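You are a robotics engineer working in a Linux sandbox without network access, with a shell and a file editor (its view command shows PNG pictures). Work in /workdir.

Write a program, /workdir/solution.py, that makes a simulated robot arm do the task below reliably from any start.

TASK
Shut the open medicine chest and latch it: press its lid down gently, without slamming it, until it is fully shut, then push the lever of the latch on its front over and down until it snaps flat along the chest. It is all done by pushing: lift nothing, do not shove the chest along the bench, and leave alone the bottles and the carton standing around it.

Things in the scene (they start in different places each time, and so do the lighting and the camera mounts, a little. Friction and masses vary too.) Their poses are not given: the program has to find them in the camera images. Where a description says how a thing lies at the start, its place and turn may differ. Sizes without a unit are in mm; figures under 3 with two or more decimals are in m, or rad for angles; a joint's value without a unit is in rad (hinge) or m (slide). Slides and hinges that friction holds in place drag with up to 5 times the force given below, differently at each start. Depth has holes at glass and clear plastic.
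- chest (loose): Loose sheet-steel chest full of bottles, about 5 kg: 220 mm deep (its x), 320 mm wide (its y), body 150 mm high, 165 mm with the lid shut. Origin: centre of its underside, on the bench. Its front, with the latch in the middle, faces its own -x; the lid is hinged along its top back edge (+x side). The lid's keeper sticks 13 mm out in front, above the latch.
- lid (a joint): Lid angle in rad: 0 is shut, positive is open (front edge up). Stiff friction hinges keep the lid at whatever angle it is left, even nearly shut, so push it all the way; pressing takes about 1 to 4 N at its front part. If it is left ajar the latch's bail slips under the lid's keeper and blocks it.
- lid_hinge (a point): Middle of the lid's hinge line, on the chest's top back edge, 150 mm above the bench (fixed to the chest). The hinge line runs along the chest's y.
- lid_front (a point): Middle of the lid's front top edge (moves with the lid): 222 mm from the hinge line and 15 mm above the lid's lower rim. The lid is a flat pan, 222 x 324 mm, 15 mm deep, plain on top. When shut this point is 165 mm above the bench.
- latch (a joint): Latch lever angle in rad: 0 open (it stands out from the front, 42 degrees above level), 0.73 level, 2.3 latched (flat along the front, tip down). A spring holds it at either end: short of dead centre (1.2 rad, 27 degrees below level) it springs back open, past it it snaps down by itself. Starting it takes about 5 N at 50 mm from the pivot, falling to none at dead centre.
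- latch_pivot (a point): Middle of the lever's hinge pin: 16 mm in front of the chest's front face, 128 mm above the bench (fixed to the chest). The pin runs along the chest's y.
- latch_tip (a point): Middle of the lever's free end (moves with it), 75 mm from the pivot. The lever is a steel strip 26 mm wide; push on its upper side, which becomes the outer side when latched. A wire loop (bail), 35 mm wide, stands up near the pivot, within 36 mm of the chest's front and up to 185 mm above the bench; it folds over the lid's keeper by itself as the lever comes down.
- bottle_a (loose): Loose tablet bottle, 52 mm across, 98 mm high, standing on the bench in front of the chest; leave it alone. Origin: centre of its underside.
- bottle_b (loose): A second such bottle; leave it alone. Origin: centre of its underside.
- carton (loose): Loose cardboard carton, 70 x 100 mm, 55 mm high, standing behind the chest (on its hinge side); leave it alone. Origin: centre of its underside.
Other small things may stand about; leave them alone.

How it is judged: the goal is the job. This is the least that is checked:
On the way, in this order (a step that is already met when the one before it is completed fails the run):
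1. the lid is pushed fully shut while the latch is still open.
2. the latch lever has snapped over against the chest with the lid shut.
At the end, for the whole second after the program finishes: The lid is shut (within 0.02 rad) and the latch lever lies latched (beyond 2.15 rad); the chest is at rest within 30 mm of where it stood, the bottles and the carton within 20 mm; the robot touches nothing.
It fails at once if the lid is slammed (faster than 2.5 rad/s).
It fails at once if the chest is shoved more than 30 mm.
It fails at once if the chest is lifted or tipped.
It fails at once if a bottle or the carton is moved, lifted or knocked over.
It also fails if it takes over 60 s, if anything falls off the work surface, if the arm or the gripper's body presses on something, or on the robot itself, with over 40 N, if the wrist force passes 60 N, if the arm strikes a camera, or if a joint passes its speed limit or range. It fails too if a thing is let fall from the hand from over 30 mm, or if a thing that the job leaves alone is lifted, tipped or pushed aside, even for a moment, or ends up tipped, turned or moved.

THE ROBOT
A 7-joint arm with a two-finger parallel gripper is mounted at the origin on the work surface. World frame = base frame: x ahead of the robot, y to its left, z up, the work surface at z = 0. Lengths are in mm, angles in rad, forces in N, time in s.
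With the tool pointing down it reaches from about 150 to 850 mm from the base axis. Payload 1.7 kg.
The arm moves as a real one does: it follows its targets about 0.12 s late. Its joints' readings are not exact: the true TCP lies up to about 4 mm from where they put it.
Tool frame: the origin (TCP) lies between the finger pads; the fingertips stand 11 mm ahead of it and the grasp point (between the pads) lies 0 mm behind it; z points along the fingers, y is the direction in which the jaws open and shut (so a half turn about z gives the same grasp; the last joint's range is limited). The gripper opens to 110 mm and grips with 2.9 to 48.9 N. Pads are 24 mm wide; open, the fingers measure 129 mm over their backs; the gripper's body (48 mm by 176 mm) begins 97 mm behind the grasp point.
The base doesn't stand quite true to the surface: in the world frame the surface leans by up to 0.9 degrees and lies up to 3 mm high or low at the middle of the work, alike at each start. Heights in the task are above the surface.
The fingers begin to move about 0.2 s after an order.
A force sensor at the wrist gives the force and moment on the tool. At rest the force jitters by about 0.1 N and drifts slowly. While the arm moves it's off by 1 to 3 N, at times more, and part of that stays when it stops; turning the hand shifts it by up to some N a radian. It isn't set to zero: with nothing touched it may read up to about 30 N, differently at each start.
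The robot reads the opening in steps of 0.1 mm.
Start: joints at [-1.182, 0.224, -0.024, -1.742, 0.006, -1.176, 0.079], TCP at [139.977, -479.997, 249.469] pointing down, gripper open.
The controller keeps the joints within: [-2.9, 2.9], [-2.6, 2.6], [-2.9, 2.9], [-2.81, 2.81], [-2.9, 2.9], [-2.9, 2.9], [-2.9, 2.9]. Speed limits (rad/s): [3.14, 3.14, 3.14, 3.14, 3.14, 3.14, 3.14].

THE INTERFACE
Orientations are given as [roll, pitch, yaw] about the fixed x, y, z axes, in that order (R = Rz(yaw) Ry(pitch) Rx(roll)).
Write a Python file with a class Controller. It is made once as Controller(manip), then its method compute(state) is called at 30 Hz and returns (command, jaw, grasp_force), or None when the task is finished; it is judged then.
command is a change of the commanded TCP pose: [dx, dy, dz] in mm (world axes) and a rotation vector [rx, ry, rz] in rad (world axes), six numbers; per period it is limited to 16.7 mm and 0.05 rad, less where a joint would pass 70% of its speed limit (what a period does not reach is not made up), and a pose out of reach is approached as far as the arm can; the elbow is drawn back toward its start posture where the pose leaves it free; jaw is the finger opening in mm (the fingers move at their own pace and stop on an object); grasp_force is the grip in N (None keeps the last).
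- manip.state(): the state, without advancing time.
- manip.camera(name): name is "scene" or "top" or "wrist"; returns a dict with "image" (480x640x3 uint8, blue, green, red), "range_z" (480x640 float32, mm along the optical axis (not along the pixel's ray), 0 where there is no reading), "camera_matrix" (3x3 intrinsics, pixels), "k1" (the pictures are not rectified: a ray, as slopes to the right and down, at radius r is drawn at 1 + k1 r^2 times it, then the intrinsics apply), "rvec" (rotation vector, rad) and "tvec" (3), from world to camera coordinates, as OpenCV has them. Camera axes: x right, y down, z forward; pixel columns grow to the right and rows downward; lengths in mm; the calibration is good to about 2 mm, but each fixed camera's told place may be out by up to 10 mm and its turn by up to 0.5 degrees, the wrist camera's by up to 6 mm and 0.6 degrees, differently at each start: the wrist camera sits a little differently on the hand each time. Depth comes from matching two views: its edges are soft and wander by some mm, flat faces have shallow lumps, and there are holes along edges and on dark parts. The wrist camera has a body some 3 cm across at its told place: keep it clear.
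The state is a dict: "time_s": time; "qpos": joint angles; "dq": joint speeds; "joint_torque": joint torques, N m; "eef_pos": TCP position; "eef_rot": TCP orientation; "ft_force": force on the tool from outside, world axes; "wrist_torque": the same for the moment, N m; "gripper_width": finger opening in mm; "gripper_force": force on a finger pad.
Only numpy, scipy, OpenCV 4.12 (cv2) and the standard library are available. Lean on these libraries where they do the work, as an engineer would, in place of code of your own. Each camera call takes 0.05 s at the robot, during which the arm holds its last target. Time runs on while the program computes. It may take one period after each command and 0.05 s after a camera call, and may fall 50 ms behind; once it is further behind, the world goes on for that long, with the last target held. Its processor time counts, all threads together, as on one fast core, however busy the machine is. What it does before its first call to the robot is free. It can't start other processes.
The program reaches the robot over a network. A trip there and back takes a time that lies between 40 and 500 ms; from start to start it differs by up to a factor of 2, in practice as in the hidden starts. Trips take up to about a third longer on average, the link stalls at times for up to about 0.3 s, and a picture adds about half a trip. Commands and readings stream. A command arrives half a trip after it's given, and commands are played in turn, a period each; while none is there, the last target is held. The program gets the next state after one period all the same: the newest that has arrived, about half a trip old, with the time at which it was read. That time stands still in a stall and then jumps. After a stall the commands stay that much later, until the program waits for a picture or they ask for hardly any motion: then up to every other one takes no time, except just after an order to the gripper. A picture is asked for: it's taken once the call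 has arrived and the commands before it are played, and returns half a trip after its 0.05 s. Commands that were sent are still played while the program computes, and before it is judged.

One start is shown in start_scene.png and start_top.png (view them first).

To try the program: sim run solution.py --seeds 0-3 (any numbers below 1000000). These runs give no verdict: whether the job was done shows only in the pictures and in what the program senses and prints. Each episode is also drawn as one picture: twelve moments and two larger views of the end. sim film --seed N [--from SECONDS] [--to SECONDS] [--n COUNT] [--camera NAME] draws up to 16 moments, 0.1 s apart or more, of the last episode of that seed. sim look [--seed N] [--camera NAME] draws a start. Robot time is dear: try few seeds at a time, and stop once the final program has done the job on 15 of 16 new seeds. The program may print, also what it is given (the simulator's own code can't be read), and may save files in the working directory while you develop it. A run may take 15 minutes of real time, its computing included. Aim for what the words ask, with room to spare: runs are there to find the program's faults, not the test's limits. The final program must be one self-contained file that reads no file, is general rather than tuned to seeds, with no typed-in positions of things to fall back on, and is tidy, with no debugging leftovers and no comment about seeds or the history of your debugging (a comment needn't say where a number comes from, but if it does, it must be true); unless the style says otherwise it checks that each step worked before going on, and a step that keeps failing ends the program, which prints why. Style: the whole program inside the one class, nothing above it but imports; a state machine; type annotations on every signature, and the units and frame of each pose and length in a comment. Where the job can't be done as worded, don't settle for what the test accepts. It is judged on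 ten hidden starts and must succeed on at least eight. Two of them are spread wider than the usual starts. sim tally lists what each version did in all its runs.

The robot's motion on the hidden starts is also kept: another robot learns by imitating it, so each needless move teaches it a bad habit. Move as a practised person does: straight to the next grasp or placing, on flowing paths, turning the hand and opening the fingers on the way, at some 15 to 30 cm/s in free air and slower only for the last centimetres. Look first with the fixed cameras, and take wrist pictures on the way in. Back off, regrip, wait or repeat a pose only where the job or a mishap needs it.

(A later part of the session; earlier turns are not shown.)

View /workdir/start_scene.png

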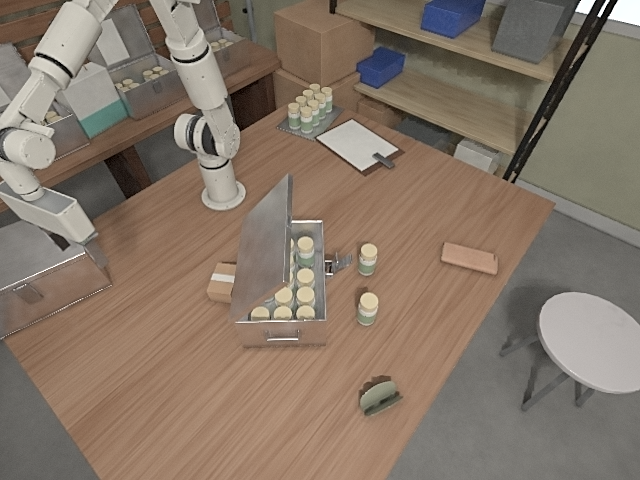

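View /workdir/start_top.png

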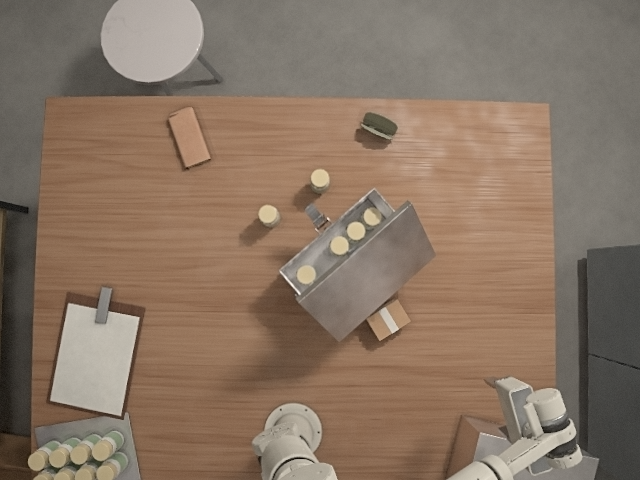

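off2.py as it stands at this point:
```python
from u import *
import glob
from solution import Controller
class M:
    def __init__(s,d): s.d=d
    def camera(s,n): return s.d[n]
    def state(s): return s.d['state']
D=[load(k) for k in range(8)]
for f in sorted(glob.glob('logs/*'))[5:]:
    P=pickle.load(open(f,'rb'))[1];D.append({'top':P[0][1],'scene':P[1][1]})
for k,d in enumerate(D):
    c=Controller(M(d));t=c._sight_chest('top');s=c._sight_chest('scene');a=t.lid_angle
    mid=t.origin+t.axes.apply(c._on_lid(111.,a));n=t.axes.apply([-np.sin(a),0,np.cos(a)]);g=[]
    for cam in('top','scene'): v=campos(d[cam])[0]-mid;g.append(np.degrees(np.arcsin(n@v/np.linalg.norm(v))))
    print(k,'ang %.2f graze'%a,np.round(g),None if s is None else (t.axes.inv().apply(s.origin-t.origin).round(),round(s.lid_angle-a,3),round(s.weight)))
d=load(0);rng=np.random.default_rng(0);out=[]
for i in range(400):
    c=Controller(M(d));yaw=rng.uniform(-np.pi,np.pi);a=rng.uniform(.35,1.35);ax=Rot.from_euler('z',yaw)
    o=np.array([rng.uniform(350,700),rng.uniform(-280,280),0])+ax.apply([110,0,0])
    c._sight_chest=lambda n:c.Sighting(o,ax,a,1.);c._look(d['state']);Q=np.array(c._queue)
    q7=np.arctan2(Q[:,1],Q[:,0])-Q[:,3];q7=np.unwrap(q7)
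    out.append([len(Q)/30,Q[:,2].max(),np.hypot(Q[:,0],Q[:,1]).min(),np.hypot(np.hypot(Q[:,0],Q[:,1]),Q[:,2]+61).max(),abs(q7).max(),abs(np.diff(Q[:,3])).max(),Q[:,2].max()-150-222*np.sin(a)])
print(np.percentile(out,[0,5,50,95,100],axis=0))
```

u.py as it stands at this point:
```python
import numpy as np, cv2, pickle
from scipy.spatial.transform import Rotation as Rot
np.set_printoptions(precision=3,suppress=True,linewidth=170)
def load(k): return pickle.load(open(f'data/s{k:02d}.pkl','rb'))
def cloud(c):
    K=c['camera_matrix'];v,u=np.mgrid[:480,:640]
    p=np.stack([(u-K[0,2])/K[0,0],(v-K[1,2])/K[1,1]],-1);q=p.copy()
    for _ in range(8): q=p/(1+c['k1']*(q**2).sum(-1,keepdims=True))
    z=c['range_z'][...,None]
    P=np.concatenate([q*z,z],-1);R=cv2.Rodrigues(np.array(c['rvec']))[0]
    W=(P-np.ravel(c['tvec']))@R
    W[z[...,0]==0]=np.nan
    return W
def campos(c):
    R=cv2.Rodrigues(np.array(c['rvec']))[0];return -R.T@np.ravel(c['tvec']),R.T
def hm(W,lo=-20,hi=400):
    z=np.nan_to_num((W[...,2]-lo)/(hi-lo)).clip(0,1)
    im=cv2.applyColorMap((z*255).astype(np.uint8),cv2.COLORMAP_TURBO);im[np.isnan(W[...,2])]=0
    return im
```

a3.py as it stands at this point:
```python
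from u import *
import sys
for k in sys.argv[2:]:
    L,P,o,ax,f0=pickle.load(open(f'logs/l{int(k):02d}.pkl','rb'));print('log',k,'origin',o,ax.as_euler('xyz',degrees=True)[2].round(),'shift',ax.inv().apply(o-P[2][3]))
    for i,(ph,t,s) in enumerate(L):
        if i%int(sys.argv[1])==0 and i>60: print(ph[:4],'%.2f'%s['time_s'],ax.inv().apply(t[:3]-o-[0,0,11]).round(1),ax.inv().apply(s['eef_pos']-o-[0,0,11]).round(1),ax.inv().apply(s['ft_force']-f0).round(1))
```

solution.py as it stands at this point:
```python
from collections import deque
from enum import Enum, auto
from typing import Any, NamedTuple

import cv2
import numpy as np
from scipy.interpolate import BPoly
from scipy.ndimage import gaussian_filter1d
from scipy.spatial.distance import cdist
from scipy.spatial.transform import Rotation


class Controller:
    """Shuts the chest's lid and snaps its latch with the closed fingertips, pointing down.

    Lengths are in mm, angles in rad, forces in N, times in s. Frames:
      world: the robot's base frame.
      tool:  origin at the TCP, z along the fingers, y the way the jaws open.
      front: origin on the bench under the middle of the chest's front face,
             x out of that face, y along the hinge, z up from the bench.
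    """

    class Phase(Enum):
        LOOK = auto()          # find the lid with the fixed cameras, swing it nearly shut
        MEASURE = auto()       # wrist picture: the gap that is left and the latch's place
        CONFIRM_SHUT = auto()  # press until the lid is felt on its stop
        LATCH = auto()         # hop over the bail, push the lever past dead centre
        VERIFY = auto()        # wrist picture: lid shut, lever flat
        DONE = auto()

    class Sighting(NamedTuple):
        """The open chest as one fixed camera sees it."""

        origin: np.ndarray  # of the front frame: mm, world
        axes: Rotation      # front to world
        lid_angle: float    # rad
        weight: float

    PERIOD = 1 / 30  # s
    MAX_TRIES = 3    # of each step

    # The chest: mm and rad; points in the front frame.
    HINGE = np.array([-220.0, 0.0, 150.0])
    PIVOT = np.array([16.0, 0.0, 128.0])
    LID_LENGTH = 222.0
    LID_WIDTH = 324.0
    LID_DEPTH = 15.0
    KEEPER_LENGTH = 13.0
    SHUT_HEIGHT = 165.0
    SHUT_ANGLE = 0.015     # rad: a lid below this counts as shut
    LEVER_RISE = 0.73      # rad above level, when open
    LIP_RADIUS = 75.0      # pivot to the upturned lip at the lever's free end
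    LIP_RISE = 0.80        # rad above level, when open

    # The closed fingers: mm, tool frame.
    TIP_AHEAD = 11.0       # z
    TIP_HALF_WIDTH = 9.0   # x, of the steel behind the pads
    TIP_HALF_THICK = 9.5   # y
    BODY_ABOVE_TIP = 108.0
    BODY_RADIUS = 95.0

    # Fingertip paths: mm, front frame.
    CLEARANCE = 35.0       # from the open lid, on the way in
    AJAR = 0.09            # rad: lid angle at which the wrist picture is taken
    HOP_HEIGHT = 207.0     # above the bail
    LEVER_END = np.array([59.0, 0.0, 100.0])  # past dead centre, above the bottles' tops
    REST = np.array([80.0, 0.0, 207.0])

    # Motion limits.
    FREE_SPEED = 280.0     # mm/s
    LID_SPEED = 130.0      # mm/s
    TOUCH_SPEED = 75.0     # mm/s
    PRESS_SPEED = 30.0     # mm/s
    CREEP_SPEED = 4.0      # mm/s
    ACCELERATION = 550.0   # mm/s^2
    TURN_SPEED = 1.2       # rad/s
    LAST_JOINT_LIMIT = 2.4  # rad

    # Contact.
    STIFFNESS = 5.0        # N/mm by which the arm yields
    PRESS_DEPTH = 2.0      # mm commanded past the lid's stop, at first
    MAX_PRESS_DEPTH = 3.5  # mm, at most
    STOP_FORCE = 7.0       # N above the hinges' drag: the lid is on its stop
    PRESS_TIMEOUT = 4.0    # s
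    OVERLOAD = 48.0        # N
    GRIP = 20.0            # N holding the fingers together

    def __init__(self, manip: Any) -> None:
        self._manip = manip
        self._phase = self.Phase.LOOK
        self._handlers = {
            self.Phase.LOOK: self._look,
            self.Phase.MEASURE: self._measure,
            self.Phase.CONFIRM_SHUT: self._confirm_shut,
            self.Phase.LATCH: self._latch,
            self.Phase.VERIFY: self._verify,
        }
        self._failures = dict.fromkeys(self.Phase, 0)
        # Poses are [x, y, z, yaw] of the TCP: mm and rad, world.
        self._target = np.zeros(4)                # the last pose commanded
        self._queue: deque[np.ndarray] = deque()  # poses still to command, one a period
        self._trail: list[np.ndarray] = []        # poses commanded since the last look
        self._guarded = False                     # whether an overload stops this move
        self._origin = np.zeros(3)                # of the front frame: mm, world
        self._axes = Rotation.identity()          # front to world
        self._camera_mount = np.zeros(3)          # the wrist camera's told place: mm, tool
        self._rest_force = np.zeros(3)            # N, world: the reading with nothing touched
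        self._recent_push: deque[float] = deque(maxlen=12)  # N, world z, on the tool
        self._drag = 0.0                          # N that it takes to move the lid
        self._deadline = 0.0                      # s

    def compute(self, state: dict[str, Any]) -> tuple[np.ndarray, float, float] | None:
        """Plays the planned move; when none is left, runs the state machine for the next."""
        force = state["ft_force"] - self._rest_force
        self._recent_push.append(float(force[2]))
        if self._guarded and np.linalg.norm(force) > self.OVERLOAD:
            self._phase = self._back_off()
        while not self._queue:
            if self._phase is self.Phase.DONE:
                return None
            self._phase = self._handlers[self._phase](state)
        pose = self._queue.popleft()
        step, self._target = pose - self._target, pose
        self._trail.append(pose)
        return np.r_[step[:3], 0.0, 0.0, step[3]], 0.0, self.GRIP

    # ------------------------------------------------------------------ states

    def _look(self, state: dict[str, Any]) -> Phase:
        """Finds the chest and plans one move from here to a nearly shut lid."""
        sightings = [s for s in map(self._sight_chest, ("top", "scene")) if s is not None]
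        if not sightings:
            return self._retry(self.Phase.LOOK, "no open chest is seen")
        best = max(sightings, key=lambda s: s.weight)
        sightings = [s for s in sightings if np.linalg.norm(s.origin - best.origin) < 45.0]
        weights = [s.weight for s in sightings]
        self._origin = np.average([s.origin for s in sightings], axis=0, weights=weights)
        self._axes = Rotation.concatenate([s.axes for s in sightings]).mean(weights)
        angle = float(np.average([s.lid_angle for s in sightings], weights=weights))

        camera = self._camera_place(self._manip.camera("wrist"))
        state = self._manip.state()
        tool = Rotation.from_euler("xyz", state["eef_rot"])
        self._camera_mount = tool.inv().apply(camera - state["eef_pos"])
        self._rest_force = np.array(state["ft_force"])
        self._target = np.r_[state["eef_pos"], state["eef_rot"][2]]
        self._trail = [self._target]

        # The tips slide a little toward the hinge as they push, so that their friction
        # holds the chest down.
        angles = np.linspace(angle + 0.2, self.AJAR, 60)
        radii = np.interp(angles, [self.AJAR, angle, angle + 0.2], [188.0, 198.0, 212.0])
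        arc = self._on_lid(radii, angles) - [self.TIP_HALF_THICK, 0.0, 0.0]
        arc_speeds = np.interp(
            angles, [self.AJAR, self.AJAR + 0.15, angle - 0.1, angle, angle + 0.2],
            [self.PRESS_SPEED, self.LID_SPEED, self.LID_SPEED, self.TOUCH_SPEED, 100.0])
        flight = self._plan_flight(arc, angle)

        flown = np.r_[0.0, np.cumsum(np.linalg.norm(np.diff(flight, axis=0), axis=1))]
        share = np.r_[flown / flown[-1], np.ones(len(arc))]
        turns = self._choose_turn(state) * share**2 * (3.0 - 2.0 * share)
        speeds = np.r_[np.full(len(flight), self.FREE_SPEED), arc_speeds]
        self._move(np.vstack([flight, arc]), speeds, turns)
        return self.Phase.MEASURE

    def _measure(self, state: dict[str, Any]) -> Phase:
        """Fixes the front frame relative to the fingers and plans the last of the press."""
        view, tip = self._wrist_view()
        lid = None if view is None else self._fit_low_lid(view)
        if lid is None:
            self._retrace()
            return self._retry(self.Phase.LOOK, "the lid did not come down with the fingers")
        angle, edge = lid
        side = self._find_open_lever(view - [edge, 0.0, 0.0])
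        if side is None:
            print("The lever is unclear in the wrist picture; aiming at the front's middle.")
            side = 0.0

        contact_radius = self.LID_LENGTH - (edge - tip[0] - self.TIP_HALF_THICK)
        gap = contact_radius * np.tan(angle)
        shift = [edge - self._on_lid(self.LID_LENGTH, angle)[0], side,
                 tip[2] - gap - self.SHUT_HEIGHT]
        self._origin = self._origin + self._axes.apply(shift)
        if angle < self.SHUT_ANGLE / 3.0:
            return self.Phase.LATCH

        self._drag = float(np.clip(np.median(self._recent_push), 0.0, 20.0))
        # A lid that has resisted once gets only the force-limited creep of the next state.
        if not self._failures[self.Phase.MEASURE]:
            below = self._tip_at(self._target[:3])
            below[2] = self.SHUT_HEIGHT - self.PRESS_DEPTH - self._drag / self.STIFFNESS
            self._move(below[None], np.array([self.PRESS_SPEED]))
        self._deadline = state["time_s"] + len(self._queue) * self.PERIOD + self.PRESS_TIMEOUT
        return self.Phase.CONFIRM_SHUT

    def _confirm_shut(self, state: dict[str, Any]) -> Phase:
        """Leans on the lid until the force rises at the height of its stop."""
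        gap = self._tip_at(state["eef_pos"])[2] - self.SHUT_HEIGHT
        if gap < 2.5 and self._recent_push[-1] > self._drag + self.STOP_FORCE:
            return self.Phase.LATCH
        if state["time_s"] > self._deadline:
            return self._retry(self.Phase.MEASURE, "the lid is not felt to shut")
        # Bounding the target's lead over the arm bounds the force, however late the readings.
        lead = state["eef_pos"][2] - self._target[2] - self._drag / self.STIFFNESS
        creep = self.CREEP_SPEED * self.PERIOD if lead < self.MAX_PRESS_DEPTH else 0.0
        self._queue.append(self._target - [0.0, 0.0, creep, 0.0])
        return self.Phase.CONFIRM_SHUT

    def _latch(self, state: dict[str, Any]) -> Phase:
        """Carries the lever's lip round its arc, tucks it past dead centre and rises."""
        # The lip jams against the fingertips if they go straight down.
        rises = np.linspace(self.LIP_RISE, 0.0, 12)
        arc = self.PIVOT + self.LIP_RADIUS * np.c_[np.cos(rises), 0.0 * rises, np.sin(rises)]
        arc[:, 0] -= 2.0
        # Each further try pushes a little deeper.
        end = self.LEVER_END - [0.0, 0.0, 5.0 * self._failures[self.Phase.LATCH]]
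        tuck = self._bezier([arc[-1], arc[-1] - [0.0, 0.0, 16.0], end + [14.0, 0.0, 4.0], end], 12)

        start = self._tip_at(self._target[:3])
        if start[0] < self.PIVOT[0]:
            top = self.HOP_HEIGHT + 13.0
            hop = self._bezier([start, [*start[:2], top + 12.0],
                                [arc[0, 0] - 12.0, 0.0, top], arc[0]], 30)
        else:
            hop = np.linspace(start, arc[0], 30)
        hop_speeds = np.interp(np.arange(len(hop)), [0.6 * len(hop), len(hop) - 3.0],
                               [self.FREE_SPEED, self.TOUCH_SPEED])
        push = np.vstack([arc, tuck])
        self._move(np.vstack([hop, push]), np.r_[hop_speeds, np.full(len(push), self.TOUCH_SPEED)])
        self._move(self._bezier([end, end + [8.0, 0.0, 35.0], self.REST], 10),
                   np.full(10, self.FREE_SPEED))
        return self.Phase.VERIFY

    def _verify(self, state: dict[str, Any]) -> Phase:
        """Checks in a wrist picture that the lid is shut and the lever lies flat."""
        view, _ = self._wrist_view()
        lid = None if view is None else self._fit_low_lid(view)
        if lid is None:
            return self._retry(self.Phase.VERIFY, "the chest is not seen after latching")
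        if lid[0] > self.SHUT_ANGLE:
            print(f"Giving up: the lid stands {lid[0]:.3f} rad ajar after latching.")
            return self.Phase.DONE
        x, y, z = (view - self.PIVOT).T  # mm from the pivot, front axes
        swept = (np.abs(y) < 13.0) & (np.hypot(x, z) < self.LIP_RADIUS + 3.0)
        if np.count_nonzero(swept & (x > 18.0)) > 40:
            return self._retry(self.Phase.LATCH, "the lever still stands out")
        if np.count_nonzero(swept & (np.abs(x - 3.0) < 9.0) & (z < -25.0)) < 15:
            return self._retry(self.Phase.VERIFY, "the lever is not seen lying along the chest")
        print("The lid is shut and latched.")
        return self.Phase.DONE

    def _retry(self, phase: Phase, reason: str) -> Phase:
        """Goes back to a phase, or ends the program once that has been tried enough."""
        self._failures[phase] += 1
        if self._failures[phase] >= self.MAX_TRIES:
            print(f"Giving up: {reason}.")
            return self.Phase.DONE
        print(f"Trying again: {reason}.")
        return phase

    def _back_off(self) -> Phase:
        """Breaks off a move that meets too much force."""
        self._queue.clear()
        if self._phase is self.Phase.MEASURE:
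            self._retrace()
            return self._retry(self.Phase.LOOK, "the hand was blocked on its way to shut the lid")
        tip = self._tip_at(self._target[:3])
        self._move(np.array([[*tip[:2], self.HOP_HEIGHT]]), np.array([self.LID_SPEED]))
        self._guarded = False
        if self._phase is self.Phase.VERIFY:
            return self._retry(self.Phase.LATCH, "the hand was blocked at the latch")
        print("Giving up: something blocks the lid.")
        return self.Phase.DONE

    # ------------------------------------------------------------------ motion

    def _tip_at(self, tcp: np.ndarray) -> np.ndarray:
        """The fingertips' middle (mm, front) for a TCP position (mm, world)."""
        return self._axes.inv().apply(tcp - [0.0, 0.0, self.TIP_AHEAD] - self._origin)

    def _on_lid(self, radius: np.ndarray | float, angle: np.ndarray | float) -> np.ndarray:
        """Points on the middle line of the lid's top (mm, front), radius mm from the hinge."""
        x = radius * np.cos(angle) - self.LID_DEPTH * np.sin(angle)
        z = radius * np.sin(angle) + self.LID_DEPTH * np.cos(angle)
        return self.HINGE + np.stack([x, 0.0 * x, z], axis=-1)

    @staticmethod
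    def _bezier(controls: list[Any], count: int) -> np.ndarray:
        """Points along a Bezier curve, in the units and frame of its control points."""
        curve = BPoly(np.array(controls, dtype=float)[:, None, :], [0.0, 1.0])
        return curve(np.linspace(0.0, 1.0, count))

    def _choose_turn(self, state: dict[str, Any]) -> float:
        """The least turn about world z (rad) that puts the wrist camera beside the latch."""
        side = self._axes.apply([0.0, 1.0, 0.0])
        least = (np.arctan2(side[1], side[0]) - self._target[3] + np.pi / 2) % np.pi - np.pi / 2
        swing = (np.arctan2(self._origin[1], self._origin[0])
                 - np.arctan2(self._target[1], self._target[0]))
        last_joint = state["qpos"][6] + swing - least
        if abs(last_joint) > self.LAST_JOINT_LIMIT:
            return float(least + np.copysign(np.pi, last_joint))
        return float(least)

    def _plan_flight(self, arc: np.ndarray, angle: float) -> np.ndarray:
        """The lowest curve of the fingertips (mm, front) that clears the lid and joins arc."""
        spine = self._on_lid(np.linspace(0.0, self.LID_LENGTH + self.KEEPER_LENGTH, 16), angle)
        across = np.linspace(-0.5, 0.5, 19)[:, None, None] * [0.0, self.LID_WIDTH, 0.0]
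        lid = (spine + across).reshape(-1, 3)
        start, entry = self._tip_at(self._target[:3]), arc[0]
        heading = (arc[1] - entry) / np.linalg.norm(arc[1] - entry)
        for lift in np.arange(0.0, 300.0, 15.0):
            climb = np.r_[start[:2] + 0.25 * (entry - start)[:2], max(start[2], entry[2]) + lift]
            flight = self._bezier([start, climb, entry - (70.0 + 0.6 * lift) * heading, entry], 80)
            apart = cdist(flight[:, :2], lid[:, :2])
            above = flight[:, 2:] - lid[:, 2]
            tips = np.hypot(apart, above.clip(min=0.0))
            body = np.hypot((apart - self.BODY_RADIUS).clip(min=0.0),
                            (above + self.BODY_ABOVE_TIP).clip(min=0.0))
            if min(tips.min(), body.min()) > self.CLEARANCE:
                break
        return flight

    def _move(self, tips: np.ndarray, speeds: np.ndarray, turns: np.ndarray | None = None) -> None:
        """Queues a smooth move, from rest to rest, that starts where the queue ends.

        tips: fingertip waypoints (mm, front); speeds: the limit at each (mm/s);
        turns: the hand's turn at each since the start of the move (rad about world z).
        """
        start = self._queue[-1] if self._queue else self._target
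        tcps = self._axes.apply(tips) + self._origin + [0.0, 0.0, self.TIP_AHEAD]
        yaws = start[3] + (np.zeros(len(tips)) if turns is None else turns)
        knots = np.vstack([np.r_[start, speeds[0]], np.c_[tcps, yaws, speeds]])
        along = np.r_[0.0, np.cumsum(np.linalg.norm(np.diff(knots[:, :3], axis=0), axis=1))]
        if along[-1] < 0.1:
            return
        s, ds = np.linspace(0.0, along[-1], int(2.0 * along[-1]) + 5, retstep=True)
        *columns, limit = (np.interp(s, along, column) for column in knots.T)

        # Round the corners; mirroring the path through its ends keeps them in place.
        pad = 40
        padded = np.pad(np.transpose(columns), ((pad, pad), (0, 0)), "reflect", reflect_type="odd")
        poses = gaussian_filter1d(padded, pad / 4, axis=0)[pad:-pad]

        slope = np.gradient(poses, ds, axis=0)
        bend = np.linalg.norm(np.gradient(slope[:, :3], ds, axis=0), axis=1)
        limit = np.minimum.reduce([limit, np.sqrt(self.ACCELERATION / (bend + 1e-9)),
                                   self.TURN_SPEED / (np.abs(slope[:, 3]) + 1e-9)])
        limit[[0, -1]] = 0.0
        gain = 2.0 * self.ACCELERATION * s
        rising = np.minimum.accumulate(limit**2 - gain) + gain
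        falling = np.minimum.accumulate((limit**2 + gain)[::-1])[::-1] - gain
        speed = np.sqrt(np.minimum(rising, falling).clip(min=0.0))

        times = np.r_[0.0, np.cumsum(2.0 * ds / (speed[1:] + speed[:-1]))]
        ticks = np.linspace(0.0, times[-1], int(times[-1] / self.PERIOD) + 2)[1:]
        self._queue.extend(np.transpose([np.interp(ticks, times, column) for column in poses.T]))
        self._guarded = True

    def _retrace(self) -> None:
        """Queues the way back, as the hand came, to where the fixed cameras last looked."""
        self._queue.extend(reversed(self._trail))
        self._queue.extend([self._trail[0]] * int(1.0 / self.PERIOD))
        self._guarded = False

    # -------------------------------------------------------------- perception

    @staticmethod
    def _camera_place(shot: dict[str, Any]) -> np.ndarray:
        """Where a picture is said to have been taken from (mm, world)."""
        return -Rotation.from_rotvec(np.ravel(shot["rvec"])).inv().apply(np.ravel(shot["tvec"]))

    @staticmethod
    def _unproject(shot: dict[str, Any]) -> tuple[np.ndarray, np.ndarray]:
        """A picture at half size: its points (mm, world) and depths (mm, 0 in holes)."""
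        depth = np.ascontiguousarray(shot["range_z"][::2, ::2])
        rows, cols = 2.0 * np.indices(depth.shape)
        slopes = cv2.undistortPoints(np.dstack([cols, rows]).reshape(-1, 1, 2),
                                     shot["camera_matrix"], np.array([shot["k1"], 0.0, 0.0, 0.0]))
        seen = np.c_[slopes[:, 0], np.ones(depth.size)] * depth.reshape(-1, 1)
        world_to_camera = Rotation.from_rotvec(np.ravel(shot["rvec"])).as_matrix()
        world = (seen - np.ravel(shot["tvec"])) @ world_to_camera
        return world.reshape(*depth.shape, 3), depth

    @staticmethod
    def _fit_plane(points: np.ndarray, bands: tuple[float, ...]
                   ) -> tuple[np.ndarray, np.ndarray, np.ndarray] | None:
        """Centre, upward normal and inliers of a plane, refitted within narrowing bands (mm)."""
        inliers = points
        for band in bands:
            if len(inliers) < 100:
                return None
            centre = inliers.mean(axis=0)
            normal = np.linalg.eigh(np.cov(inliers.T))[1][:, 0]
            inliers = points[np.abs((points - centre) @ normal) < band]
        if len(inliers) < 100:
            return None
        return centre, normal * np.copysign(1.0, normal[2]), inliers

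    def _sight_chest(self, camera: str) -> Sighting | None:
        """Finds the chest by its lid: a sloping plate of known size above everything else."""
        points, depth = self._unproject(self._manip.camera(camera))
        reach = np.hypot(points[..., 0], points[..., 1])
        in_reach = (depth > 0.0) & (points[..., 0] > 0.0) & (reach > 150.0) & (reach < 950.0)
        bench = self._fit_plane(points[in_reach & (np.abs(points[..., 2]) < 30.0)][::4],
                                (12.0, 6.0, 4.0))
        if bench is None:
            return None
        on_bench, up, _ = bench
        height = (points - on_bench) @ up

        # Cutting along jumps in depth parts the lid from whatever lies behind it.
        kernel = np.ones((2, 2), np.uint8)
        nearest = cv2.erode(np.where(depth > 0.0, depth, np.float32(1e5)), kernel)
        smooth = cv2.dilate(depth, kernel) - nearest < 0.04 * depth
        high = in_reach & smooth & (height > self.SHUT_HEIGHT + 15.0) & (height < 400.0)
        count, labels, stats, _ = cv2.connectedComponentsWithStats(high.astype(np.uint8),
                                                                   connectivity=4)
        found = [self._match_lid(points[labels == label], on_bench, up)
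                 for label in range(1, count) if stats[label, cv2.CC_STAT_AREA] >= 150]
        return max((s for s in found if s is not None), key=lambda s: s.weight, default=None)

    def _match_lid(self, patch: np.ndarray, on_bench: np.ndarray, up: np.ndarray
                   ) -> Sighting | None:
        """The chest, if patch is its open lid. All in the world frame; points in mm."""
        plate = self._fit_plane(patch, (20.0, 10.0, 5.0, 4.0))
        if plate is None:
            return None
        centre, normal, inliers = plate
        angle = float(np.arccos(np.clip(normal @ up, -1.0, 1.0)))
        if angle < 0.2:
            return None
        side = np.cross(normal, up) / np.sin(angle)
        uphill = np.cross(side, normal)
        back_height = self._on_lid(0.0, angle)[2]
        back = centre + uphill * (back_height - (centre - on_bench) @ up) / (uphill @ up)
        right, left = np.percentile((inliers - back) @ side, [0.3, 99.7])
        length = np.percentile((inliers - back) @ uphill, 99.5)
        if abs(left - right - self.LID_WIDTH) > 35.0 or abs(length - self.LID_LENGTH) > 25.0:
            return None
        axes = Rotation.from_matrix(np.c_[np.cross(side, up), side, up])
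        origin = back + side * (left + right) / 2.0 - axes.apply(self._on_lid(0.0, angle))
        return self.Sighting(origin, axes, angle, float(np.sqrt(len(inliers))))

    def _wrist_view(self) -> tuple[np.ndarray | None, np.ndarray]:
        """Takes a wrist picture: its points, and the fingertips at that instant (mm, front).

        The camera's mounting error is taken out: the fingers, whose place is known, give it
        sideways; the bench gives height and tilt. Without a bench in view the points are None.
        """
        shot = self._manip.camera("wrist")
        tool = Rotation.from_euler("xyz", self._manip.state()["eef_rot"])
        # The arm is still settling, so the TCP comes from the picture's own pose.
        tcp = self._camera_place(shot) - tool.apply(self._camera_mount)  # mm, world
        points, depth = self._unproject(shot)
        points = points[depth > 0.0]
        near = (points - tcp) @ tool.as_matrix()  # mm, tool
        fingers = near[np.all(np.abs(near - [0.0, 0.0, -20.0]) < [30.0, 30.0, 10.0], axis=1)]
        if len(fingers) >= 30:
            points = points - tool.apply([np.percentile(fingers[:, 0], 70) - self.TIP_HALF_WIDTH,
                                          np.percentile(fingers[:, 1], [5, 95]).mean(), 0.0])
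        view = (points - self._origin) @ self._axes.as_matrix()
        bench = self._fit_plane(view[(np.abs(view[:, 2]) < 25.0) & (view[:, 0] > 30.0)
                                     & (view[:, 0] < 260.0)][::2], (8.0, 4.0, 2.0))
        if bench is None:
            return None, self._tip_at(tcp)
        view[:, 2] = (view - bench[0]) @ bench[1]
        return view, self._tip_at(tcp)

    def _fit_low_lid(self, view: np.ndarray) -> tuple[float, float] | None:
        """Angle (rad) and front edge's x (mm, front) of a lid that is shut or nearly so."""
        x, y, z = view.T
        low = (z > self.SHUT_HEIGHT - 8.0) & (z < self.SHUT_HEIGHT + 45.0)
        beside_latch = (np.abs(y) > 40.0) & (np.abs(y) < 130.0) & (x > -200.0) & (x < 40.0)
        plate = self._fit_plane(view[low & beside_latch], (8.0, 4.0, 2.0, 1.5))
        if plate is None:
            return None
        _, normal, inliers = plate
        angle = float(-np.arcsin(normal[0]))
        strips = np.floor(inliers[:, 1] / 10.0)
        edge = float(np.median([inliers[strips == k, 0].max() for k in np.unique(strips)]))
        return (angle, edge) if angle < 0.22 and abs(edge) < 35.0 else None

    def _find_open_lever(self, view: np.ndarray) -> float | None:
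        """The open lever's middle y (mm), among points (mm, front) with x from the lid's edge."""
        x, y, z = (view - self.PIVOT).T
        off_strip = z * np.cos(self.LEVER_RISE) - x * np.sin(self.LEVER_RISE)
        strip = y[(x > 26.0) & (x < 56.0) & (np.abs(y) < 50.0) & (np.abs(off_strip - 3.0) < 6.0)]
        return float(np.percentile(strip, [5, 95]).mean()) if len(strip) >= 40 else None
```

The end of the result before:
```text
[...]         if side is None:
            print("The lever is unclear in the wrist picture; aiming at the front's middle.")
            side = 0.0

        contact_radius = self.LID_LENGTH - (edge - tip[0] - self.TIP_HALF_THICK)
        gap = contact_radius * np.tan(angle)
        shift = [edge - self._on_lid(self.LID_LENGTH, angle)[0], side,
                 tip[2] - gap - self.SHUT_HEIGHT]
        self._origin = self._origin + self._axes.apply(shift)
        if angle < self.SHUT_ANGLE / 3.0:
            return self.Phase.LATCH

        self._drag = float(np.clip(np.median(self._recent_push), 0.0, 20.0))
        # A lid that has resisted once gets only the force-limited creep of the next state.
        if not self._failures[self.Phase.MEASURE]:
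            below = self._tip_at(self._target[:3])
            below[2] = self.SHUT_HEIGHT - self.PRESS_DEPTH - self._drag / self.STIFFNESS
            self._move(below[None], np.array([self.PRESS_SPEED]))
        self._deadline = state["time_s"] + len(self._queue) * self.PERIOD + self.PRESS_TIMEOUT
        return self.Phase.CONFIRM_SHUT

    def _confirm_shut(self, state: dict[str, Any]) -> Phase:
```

```bash
cd /workdir; cat > ed.py <<'E'
s=open('solution.py').read()
def rep(a,b):
    global s
    assert s.count(a)==1,a
    s=s.replace(a,b)
rep("< 0.04 * depth","< 0.1 * depth")
rep('''        if bench is None:
            return None, self''','''        if bench is None or bench[1][2] < np.cos(0.06):
            return None, self''')
rep('''        _, normal, inliers = plate
        angle = float(-np.arcsin(normal[0]))
''','''        centre, normal, inliers = plate
        angle = float(-np.arcsin(normal[0]))
        off_hinge = (centre - self.HINGE) @ normal - self.LID_DEPTH
        if not -0.02 < angle < 0.22 or abs(normal[1]) > 0.04 or abs(off_hinge) > 10.0:
            return None
''')
rep("if angle < 0.22 and abs(edge) < 35.0 else","if abs(edge) < 35.0 else")
rep('''        if lid is None:
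            self._retrace()
''','''        if lid is None or abs(tip[2] - self._on_lid(self.PRESS_RADIUS, lid[0])[2]) > 25.0:
            self._retrace()
''')
rep('''[self.AJAR, angle, angle + 0.2], [188.0, 198.0, 212.0])''','''[self.AJAR, angle, angle + 0.2], [0.0, 10.0, 24.0])''')
rep('''        radii = np.interp(angles, ''','''        outward = np.interp(angles, ''')
rep("self._on_lid(radii, angles)","self._on_lid(self.PRESS_RADIUS + outward, angles)")
rep('''    AJAR = 0.09''','''    PRESS_RADIUS = 188.0   # from the hinge to where the lid is pressed home
    AJAR = 0.09''')
rep('''        contact_radius = self.LID_LENGTH - (edge - tip[0] - self.TIP_HALF_THICK)
        gap = contact_radius * np.tan(angle)
''','''        contact_radius = self.LID_LENGTH - (edge - tip[0] - self.TIP_HALF_THICK)  # mm
        gap = contact_radius * np.tan(angle)  # mm that the fingertips have yet to sink
''')
open('solution.py','w').write(s)
E
python3 ed.py; cat solution.py f1.txt tail.txt > fault.py; sim run fault.py --seeds 6; OMP_NUM_THREADS=1 python3 off2.py | head -11
```

```text
seed 6: ran (23.24 s, 0.07 s of it while the program computed)
  peaks (forces smoothed over 0.04 s; joint_speed as a share of its limit): {'wrist_N': 27.02, 'joint_speed': 0.19}
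  printed:
    Trying again: the lid did not come down with the fingers.
    Trying again: the lever still stands out.
    The lid is shut and latched.
    log 8 drag 3.6
seed 6 drawn, picture: /workdir/pics/film_20_6.png
1 run
0 ang 0.97 graze [36.  9.] (array([ 3., -8.,  7.]), -0.01, 23)
1 ang 0.61 graze [42. 10.] (array([12., 19.,  2.]), -0.017, 20)
2 ang 1.02 graze [18. 60.] (array([13.,  8., -8.]), 0.007, 54)
3 ang 0.70 graze [53. 40.] (array([ -5.,   2., -13.]), -0.004, 41)
4 ang 1.03 graze [18. 17.] (array([ 0.,  5., 10.]), -0.001, 30)
5 ang 1.05 graze [ 27. -13.] (array([-6., -2.,  3.]), -0.043, 23)
6 ang 0.68 graze [46.  4.] (array([  2.,   4., -13.]), -0.039, 13)
7 ang 0.90 graze [39. 21.] (array([ -1., -12.,   3.]), -0.019, 35)
8 ang 0.74 graze [50. 51.] (array([-6., -7., 12.]), 0.003, 41)
9 ang 1.05 graze [ 27. -13.] (array([-6., -2.,  3.]), -0.043, 23)
10 ang 0.70 graze [44. 78.] (array([ 5., 14.,  2.]), 0.002, 52)
```

```bash
cd /workdir; cat > ed.py <<'E'
s=open('solution.py').read()
def rep(a,b):
    global s
    assert s.count(a)==1,a
    s=s.replace(a,b)
rep('''        bench = self._fit_plane(view[(np.abs(view[:, 2]) < 25.0) & (view[:, 0] > 30.0)
                                     & (view[:, 0] < 260.0)][::2], (8.0, 4.0, 2.0))
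''','''        before_chest = (view[:, 0] > 30.0) & (view[:, 0] < 220.0) & (np.abs(view[:, 2]) < 25.0)
        bench = self._fit_plane(view[before_chest][::2], (8.0, 4.0, 2.5, 2.0, 1.5, 1.5))
''')
rep("if gap < 2.5 and","if gap < 3.0 and")
open('solution.py','w').write(s)
E
python3 ed.py; cat > a6.py <<'E'
from u import *
from solution import Controller
import sys
class M:
    def camera(s,n): return s.c
    def state(s): return s.s
for k in sys.argv[1:]:
    L,P,o,ax,f0=pickle.load(open(f'logs/l{int(k):02d}.pkl','rb'));m=M();c=Controller(m);c._origin,c._axes=o,ax;c._camera_mount=np.array([78.993,7.374,-167.515])
    W=[p for p in P if p[0]=='wrist' and p[3].any()]
    for p in (W[0],W[-1]):
        m.c,m.s=p[1],p[2];v,t=c._wrist_view();b=v[(abs(v[:,2]-97)<3)&(v[:,0]>40)&(v[:,0]<200)]
        print(k,np.round(c._fit_low_lid(v),4),[np.median(b[b[:,1]*s>20,:2],axis=0).round() for s in(1,-1) if (b[:,1]*s>20).any()])
E
python3 a6.py 0 1 2 3 4 5 6 7; awk 'length>100' solution.py
```

```text
0 [ 0.102 -1.401] [array([124.,  90.]), array([115., -74.])]
0 [-0.001  1.599] [array([124.,  90.]), array([117., -72.])]
1 [ 0.118 -1.621] [array([115.,  84.]), array([121., -79.])]
1 [0.    3.844] [array([124.,  80.]), array([124., -78.])]
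2 [ 0.141 -2.311] [array([107.,  94.]), array([125., -78.])]
2 [0.    3.181] [array([127.,  88.]), array([127., -77.])]
3 [ 0.1   -0.237] [array([130.,  76.]), array([104., -79.])]
3 [-0.     2.456] [array([130.,  73.]), array([106., -79.])]
Traceback (most recent call last):
  File "/workdir/a6.py", line 12, in <module>
    print(k,np.round(c._fit_low_lid(v),4),[np.median(b[b[:,1]*s>20,:2],axis=0).round() for s in(1,-1) if (b[:,1]*s>20).any()])
            ~~~~~~~~^^^^^^^^^^^^^^^^^^^^^
TypeError: unsupported operand type(s) for *: 'NoneType' and 'float'
```

```bash
cd /workdir; sed -i 's/(W\[0\],W\[-1\])/W[-2:]/' a6.py; python3 a6.py 4 5 6 7; sim run solution.py --seeds 100-107
```

```text
4 [ 0.125 -1.59 ] [array([130.,  91.]), array([110., -73.])]
4 [-0.     2.506] [array([130.,  91.]), array([113., -71.])]
5 [ 0.11  -1.126] [array([131.,  93.]), array([127., -89.])]
5 [-0.     3.818] [array([136.,  93.]), array([129., -87.])]
6 [ 0.113 -1.126] [array([125.,  74.]), array([110., -79.])]
6 [-0.     1.866] [array([125.,  74.]), array([112., -78.])]
7 [ 0.128 -1.425] [array([110.,  74.]), array([128., -78.])]
7 [-0.001  4.003] [array([120.,  70.]), array([130., -77.])]
seed 100: ran (12.23 s)
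  peaks (forces smoothed over 0.04 s; joint_speed as a share of its limit): {'wrist_N': 21.44, 'joint_speed': 0.17}
  printed:
    The lid is shut and latched.
seed 101: ran (11.03 s)
  peaks (forces smoothed over 0.04 s; joint_speed as a share of its limit): {'wrist_N': 16.91, 'joint_speed': 0.12}
  printed:
    The lid is shut and latched.
seed 102: ran (12.33 s)
  peaks (forces smoothed over 0.04 s; joint_speed as a share of its limit): {'wrist_N': 22.52, 'joint_speed': 0.17}
  printed:
    The lid is shut and latched.
seed 103: ran (10.54 s)
  peaks (forces smoothed over 0.04 s; joint_speed as a share of its limit): {'wrist_N': 17.98, 'joint_speed': 0.15}
  printed:
    The lid is shut and latched.
seed 104: ran (10.5 s)
  peaks (forces smoothed over 0.04 s; joint_speed as a share of its limit): {'wrist_N': 16.66, 'joint_speed': 0.38}
  printed:
    The lid is shut and latched.
seed 105: ran (11.73 s)
  peaks (forces smoothed over 0.04 s; joint_speed as a share of its limit): {'wrist_N': 19.0, 'joint_speed': 0.15}
  printed:
    The lid is shut and latched.
seed 106: ran (11.2 s)
  peaks (forces smoothed over 0.04 s; joint_speed as a share of its limit): {'wrist_N': 17.53, 'joint_speed': 0.15}
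  printed:
    The lid is shut and latched.
seed 107: ran (11.07 s)
  peaks (forces smoothed over 0.04 s; joint_speed as a share of its limit): {'wrist_N': 17.66, 'joint_speed': 0.15}
  printed:
    The lid is shut and latched.
seed 100 drawn, picture: /workdir/pics/film_28_100.png
seed 101 drawn, picture: /workdir/pics/film_28_101.png
seed 102 drawn, picture: /workdir/pics/film_28_102.png
seed 103 drawn, picture: /workdir/pics/film_28_103.png
seed 104 drawn, picture: /workdir/pics/film_28_104.png
seed 105 drawn, picture: /workdir/pics/film_28_105.png
seed 106 drawn, picture: /workdir/pics/film_28_106.png
seed 107 drawn, picture: /workdir/pics/film_28_107.png
8 run
```

```bash
cd /workdir; sim run solution.py --seeds 108-115 | grep -v drawn; python3 -c "
import cv2,numpy as np,glob
im=[cv2.imread(glob.glob(f'pics/film_*_{s}.png')[0]) for s in range(100,116)]
e=[cv2.resize(i[675:],(800,300)) for i in im]
for j in(0,1): cv2.imwrite(f'm{j}.png',np.vstack([np.hstack(e[i:i+2]) for i in range(8*j,8*j+8,2)]))"; sim tally; ls pics | grep _104
```

View /workdir/m0.png

View /workdir/m1.png

View /workdir/pics/film_28_104.png

```text
seed 108: ran (11.08 s)
  peaks (forces smoothed over 0.04 s; joint_speed as a share of its limit): {'wrist_N': 17.37, 'joint_speed': 0.14}
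  printed:
    The lid is shut and latched.
seed 109: ran (12.07 s)
  peaks (forces smoothed over 0.04 s; joint_speed as a share of its limit): {'wrist_N': 18.0, 'joint_speed': 0.15}
  printed:
    The lid is shut and latched.
seed 110: ran (11.33 s)
  peaks (forces smoothed over 0.04 s; joint_speed as a share of its limit): {'wrist_N': 20.06, 'joint_speed': 0.16}
  printed:
    The lid is shut and latched.
seed 111: ran (10.9 s)
  peaks (forces smoothed over 0.04 s; joint_speed as a share of its limit): {'wrist_N': 20.62, 'joint_speed': 0.16}
  printed:
    The lid is shut and latched.
seed 112: ran (10.57 s)
  peaks (forces smoothed over 0.04 s; joint_speed as a share of its limit): {'wrist_N': 16.68, 'joint_speed': 0.36}
  printed:
    The lid is shut and latched.
seed 113: ran (11.56 s)
  peaks (forces smoothed over 0.04 s; joint_speed as a share of its limit): {'wrist_N': 18.8, 'joint_speed': 0.38}
  printed:
    The lid is shut and latched.
seed 114: ran (11.53 s)
  peaks (forces smoothed over 0.04 s; joint_speed as a share of its limit): {'wrist_N': 24.08, 'joint_speed': 0.16}
  printed:
    The lid is shut and latched.
seed 115: ran (11.0 s)
  peaks (forces smoothed over 0.04 s; joint_speed as a share of its limit): {'wrist_N': 18.28, 'joint_speed': 0.15}
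  printed:
    The lid is shut and latched.
8 run
version 1, grab.py: 8 runs, on seeds 0-4,7-8,11; peak wrist force 0 N, highest fall 0 mm, largest shift of a thing to be left alone 0 mm
version 2, ex1.py: 2 runs, on seeds 0,4; peak wrist force 34 N, highest fall 0 mm, largest shift of a thing to be left alone 10 mm
version 3, dbg.py: 4 runs, on seeds 1-2,8,11; peak wrist force 41 N, highest fall 0 mm, largest shift of a thing to be left alone 0 mm
version 4, dbg.py: 4 runs, on seeds 3,5,7,9; peak wrist force 25 N, highest fall 0 mm, largest shift of a thing to be left alone 0 mm
version 5, fault.py: 1 runs, on seeds 6; peak wrist force 43 N, highest fall 0 mm, largest shift of a thing to be left alone 0 mm
version 6, fault.py: 1 runs, on seeds 6; peak wrist force 27 N, highest fall 0 mm, largest shift of a thing to be left alone 0 mm
version 7, solution.py as it stands: 16 runs, on seeds 100-115; peak wrist force 24 N, highest fall 0 mm, largest shift of a thing to be left alone 0 mm
film_28_104.png
```

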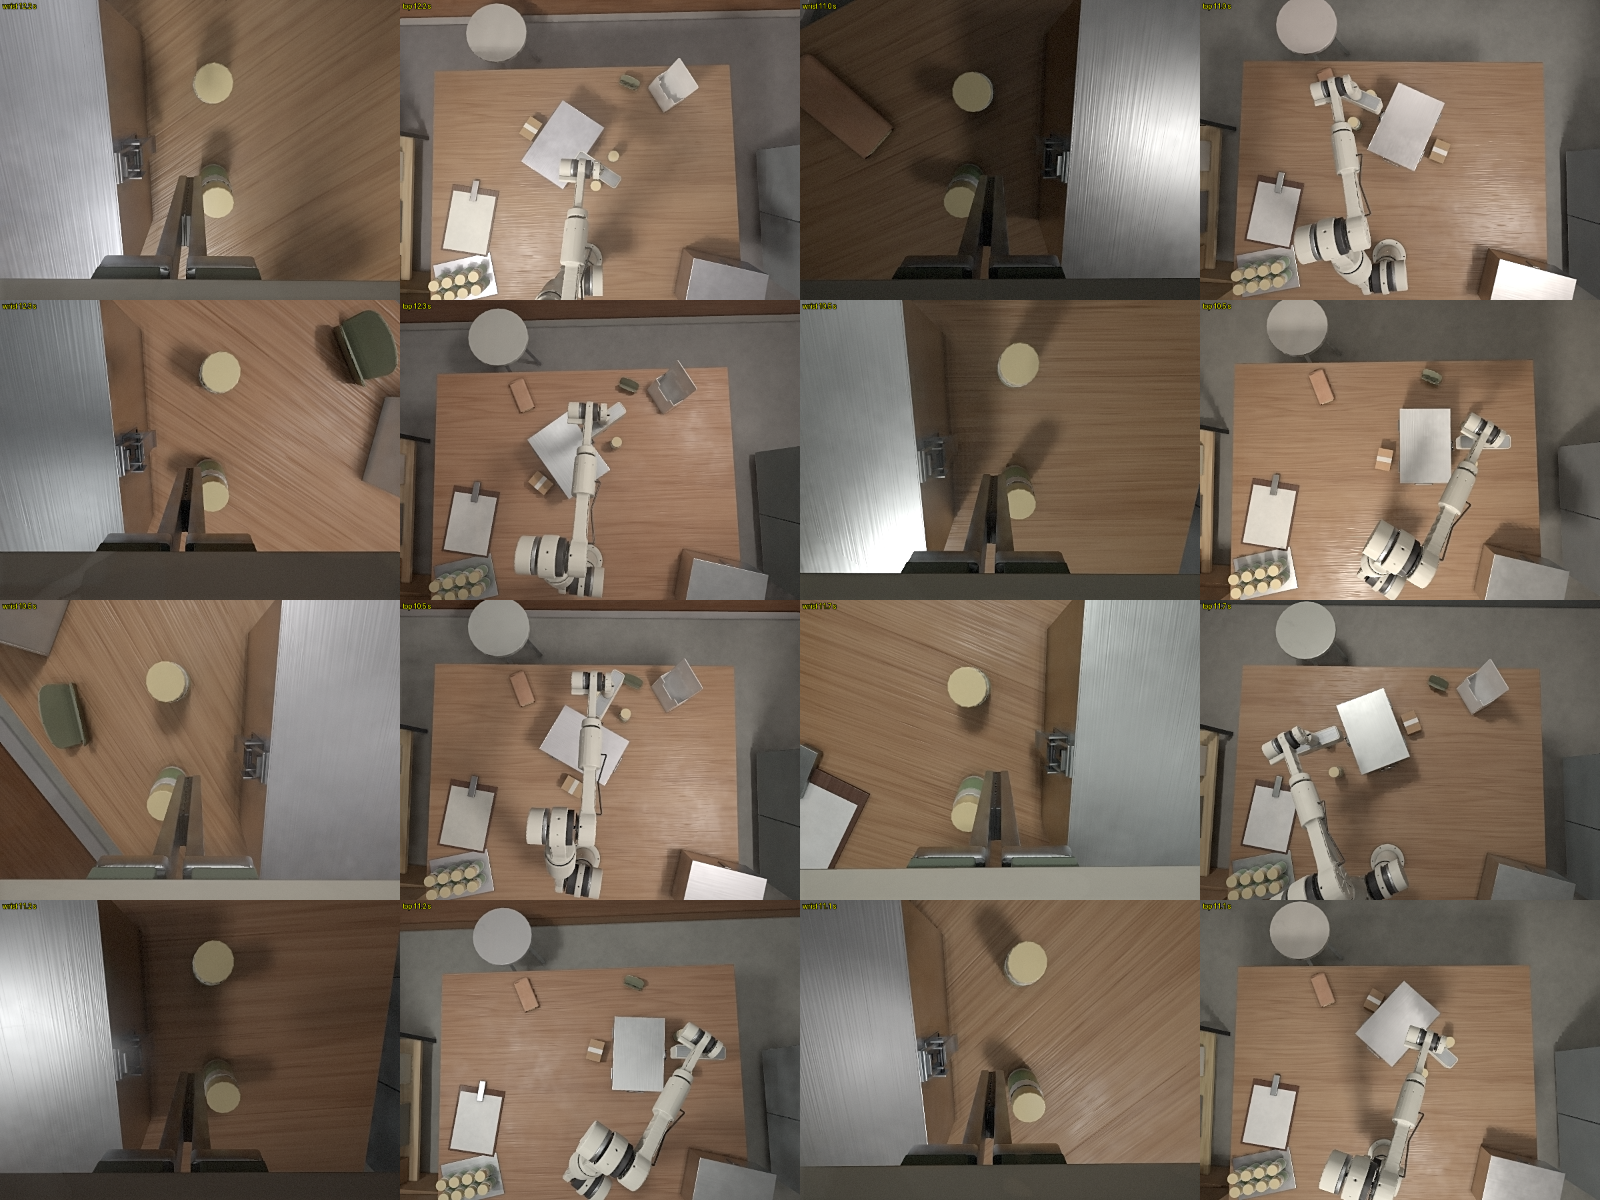

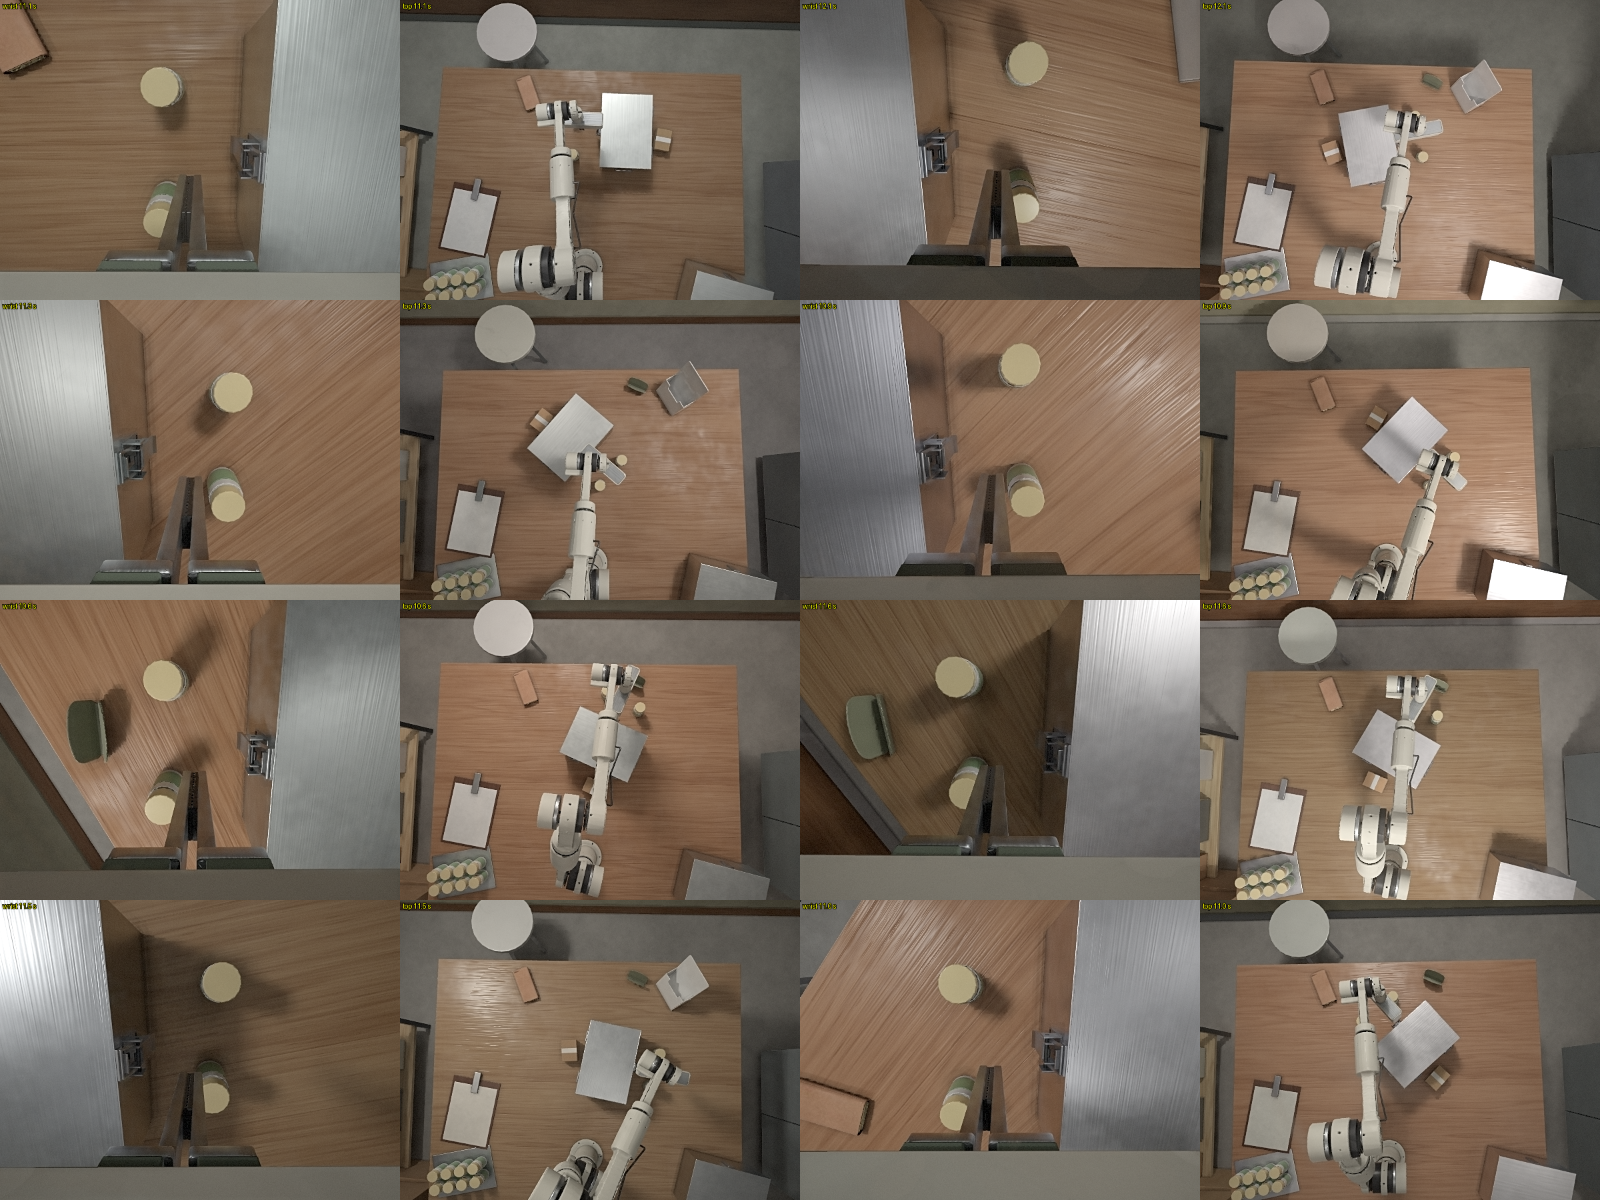

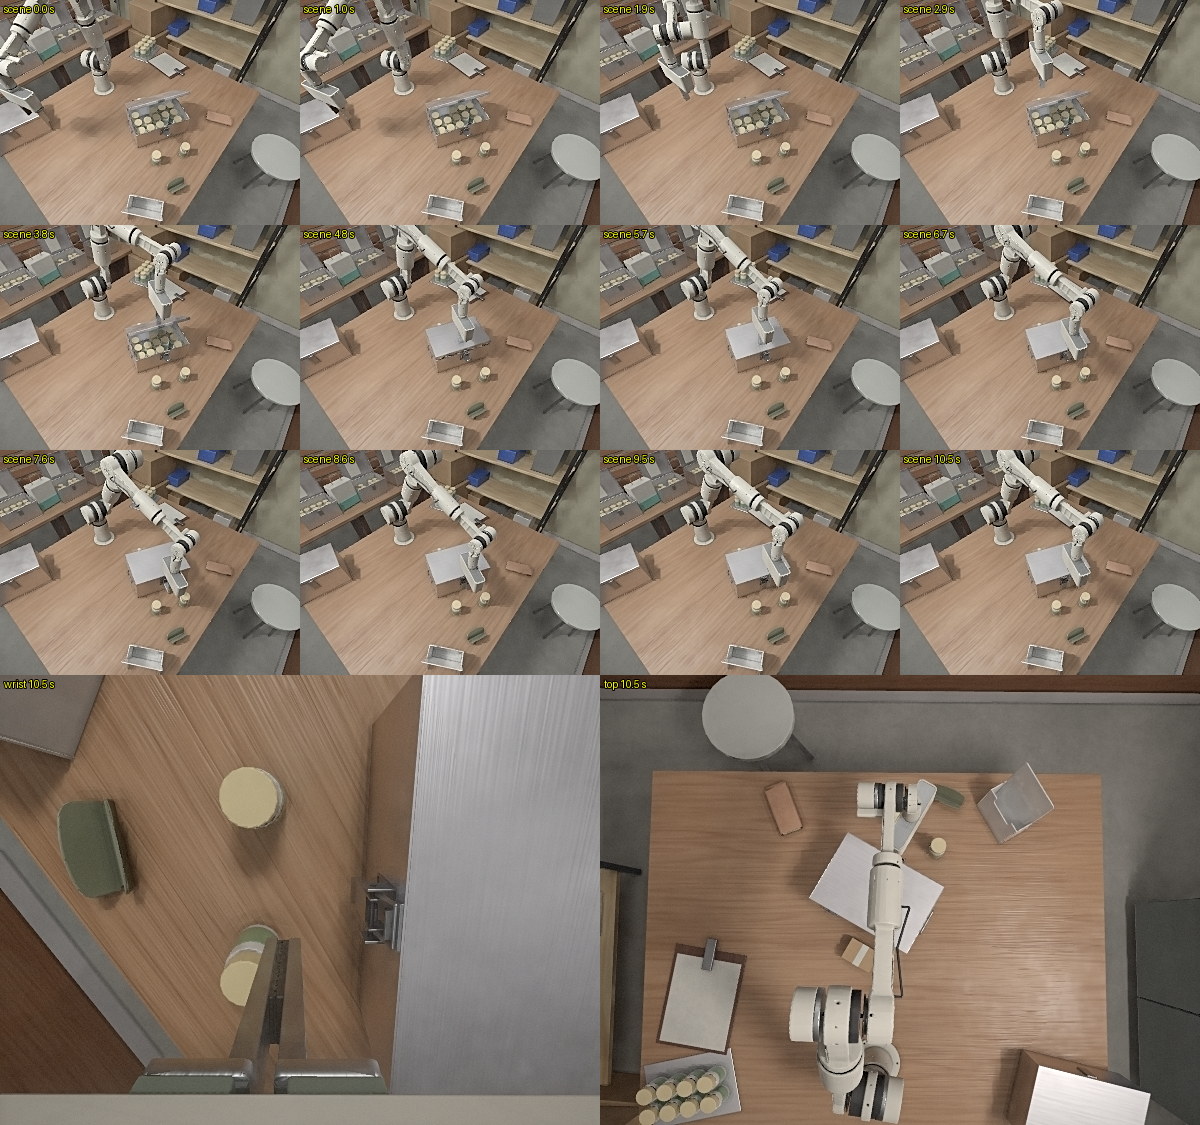

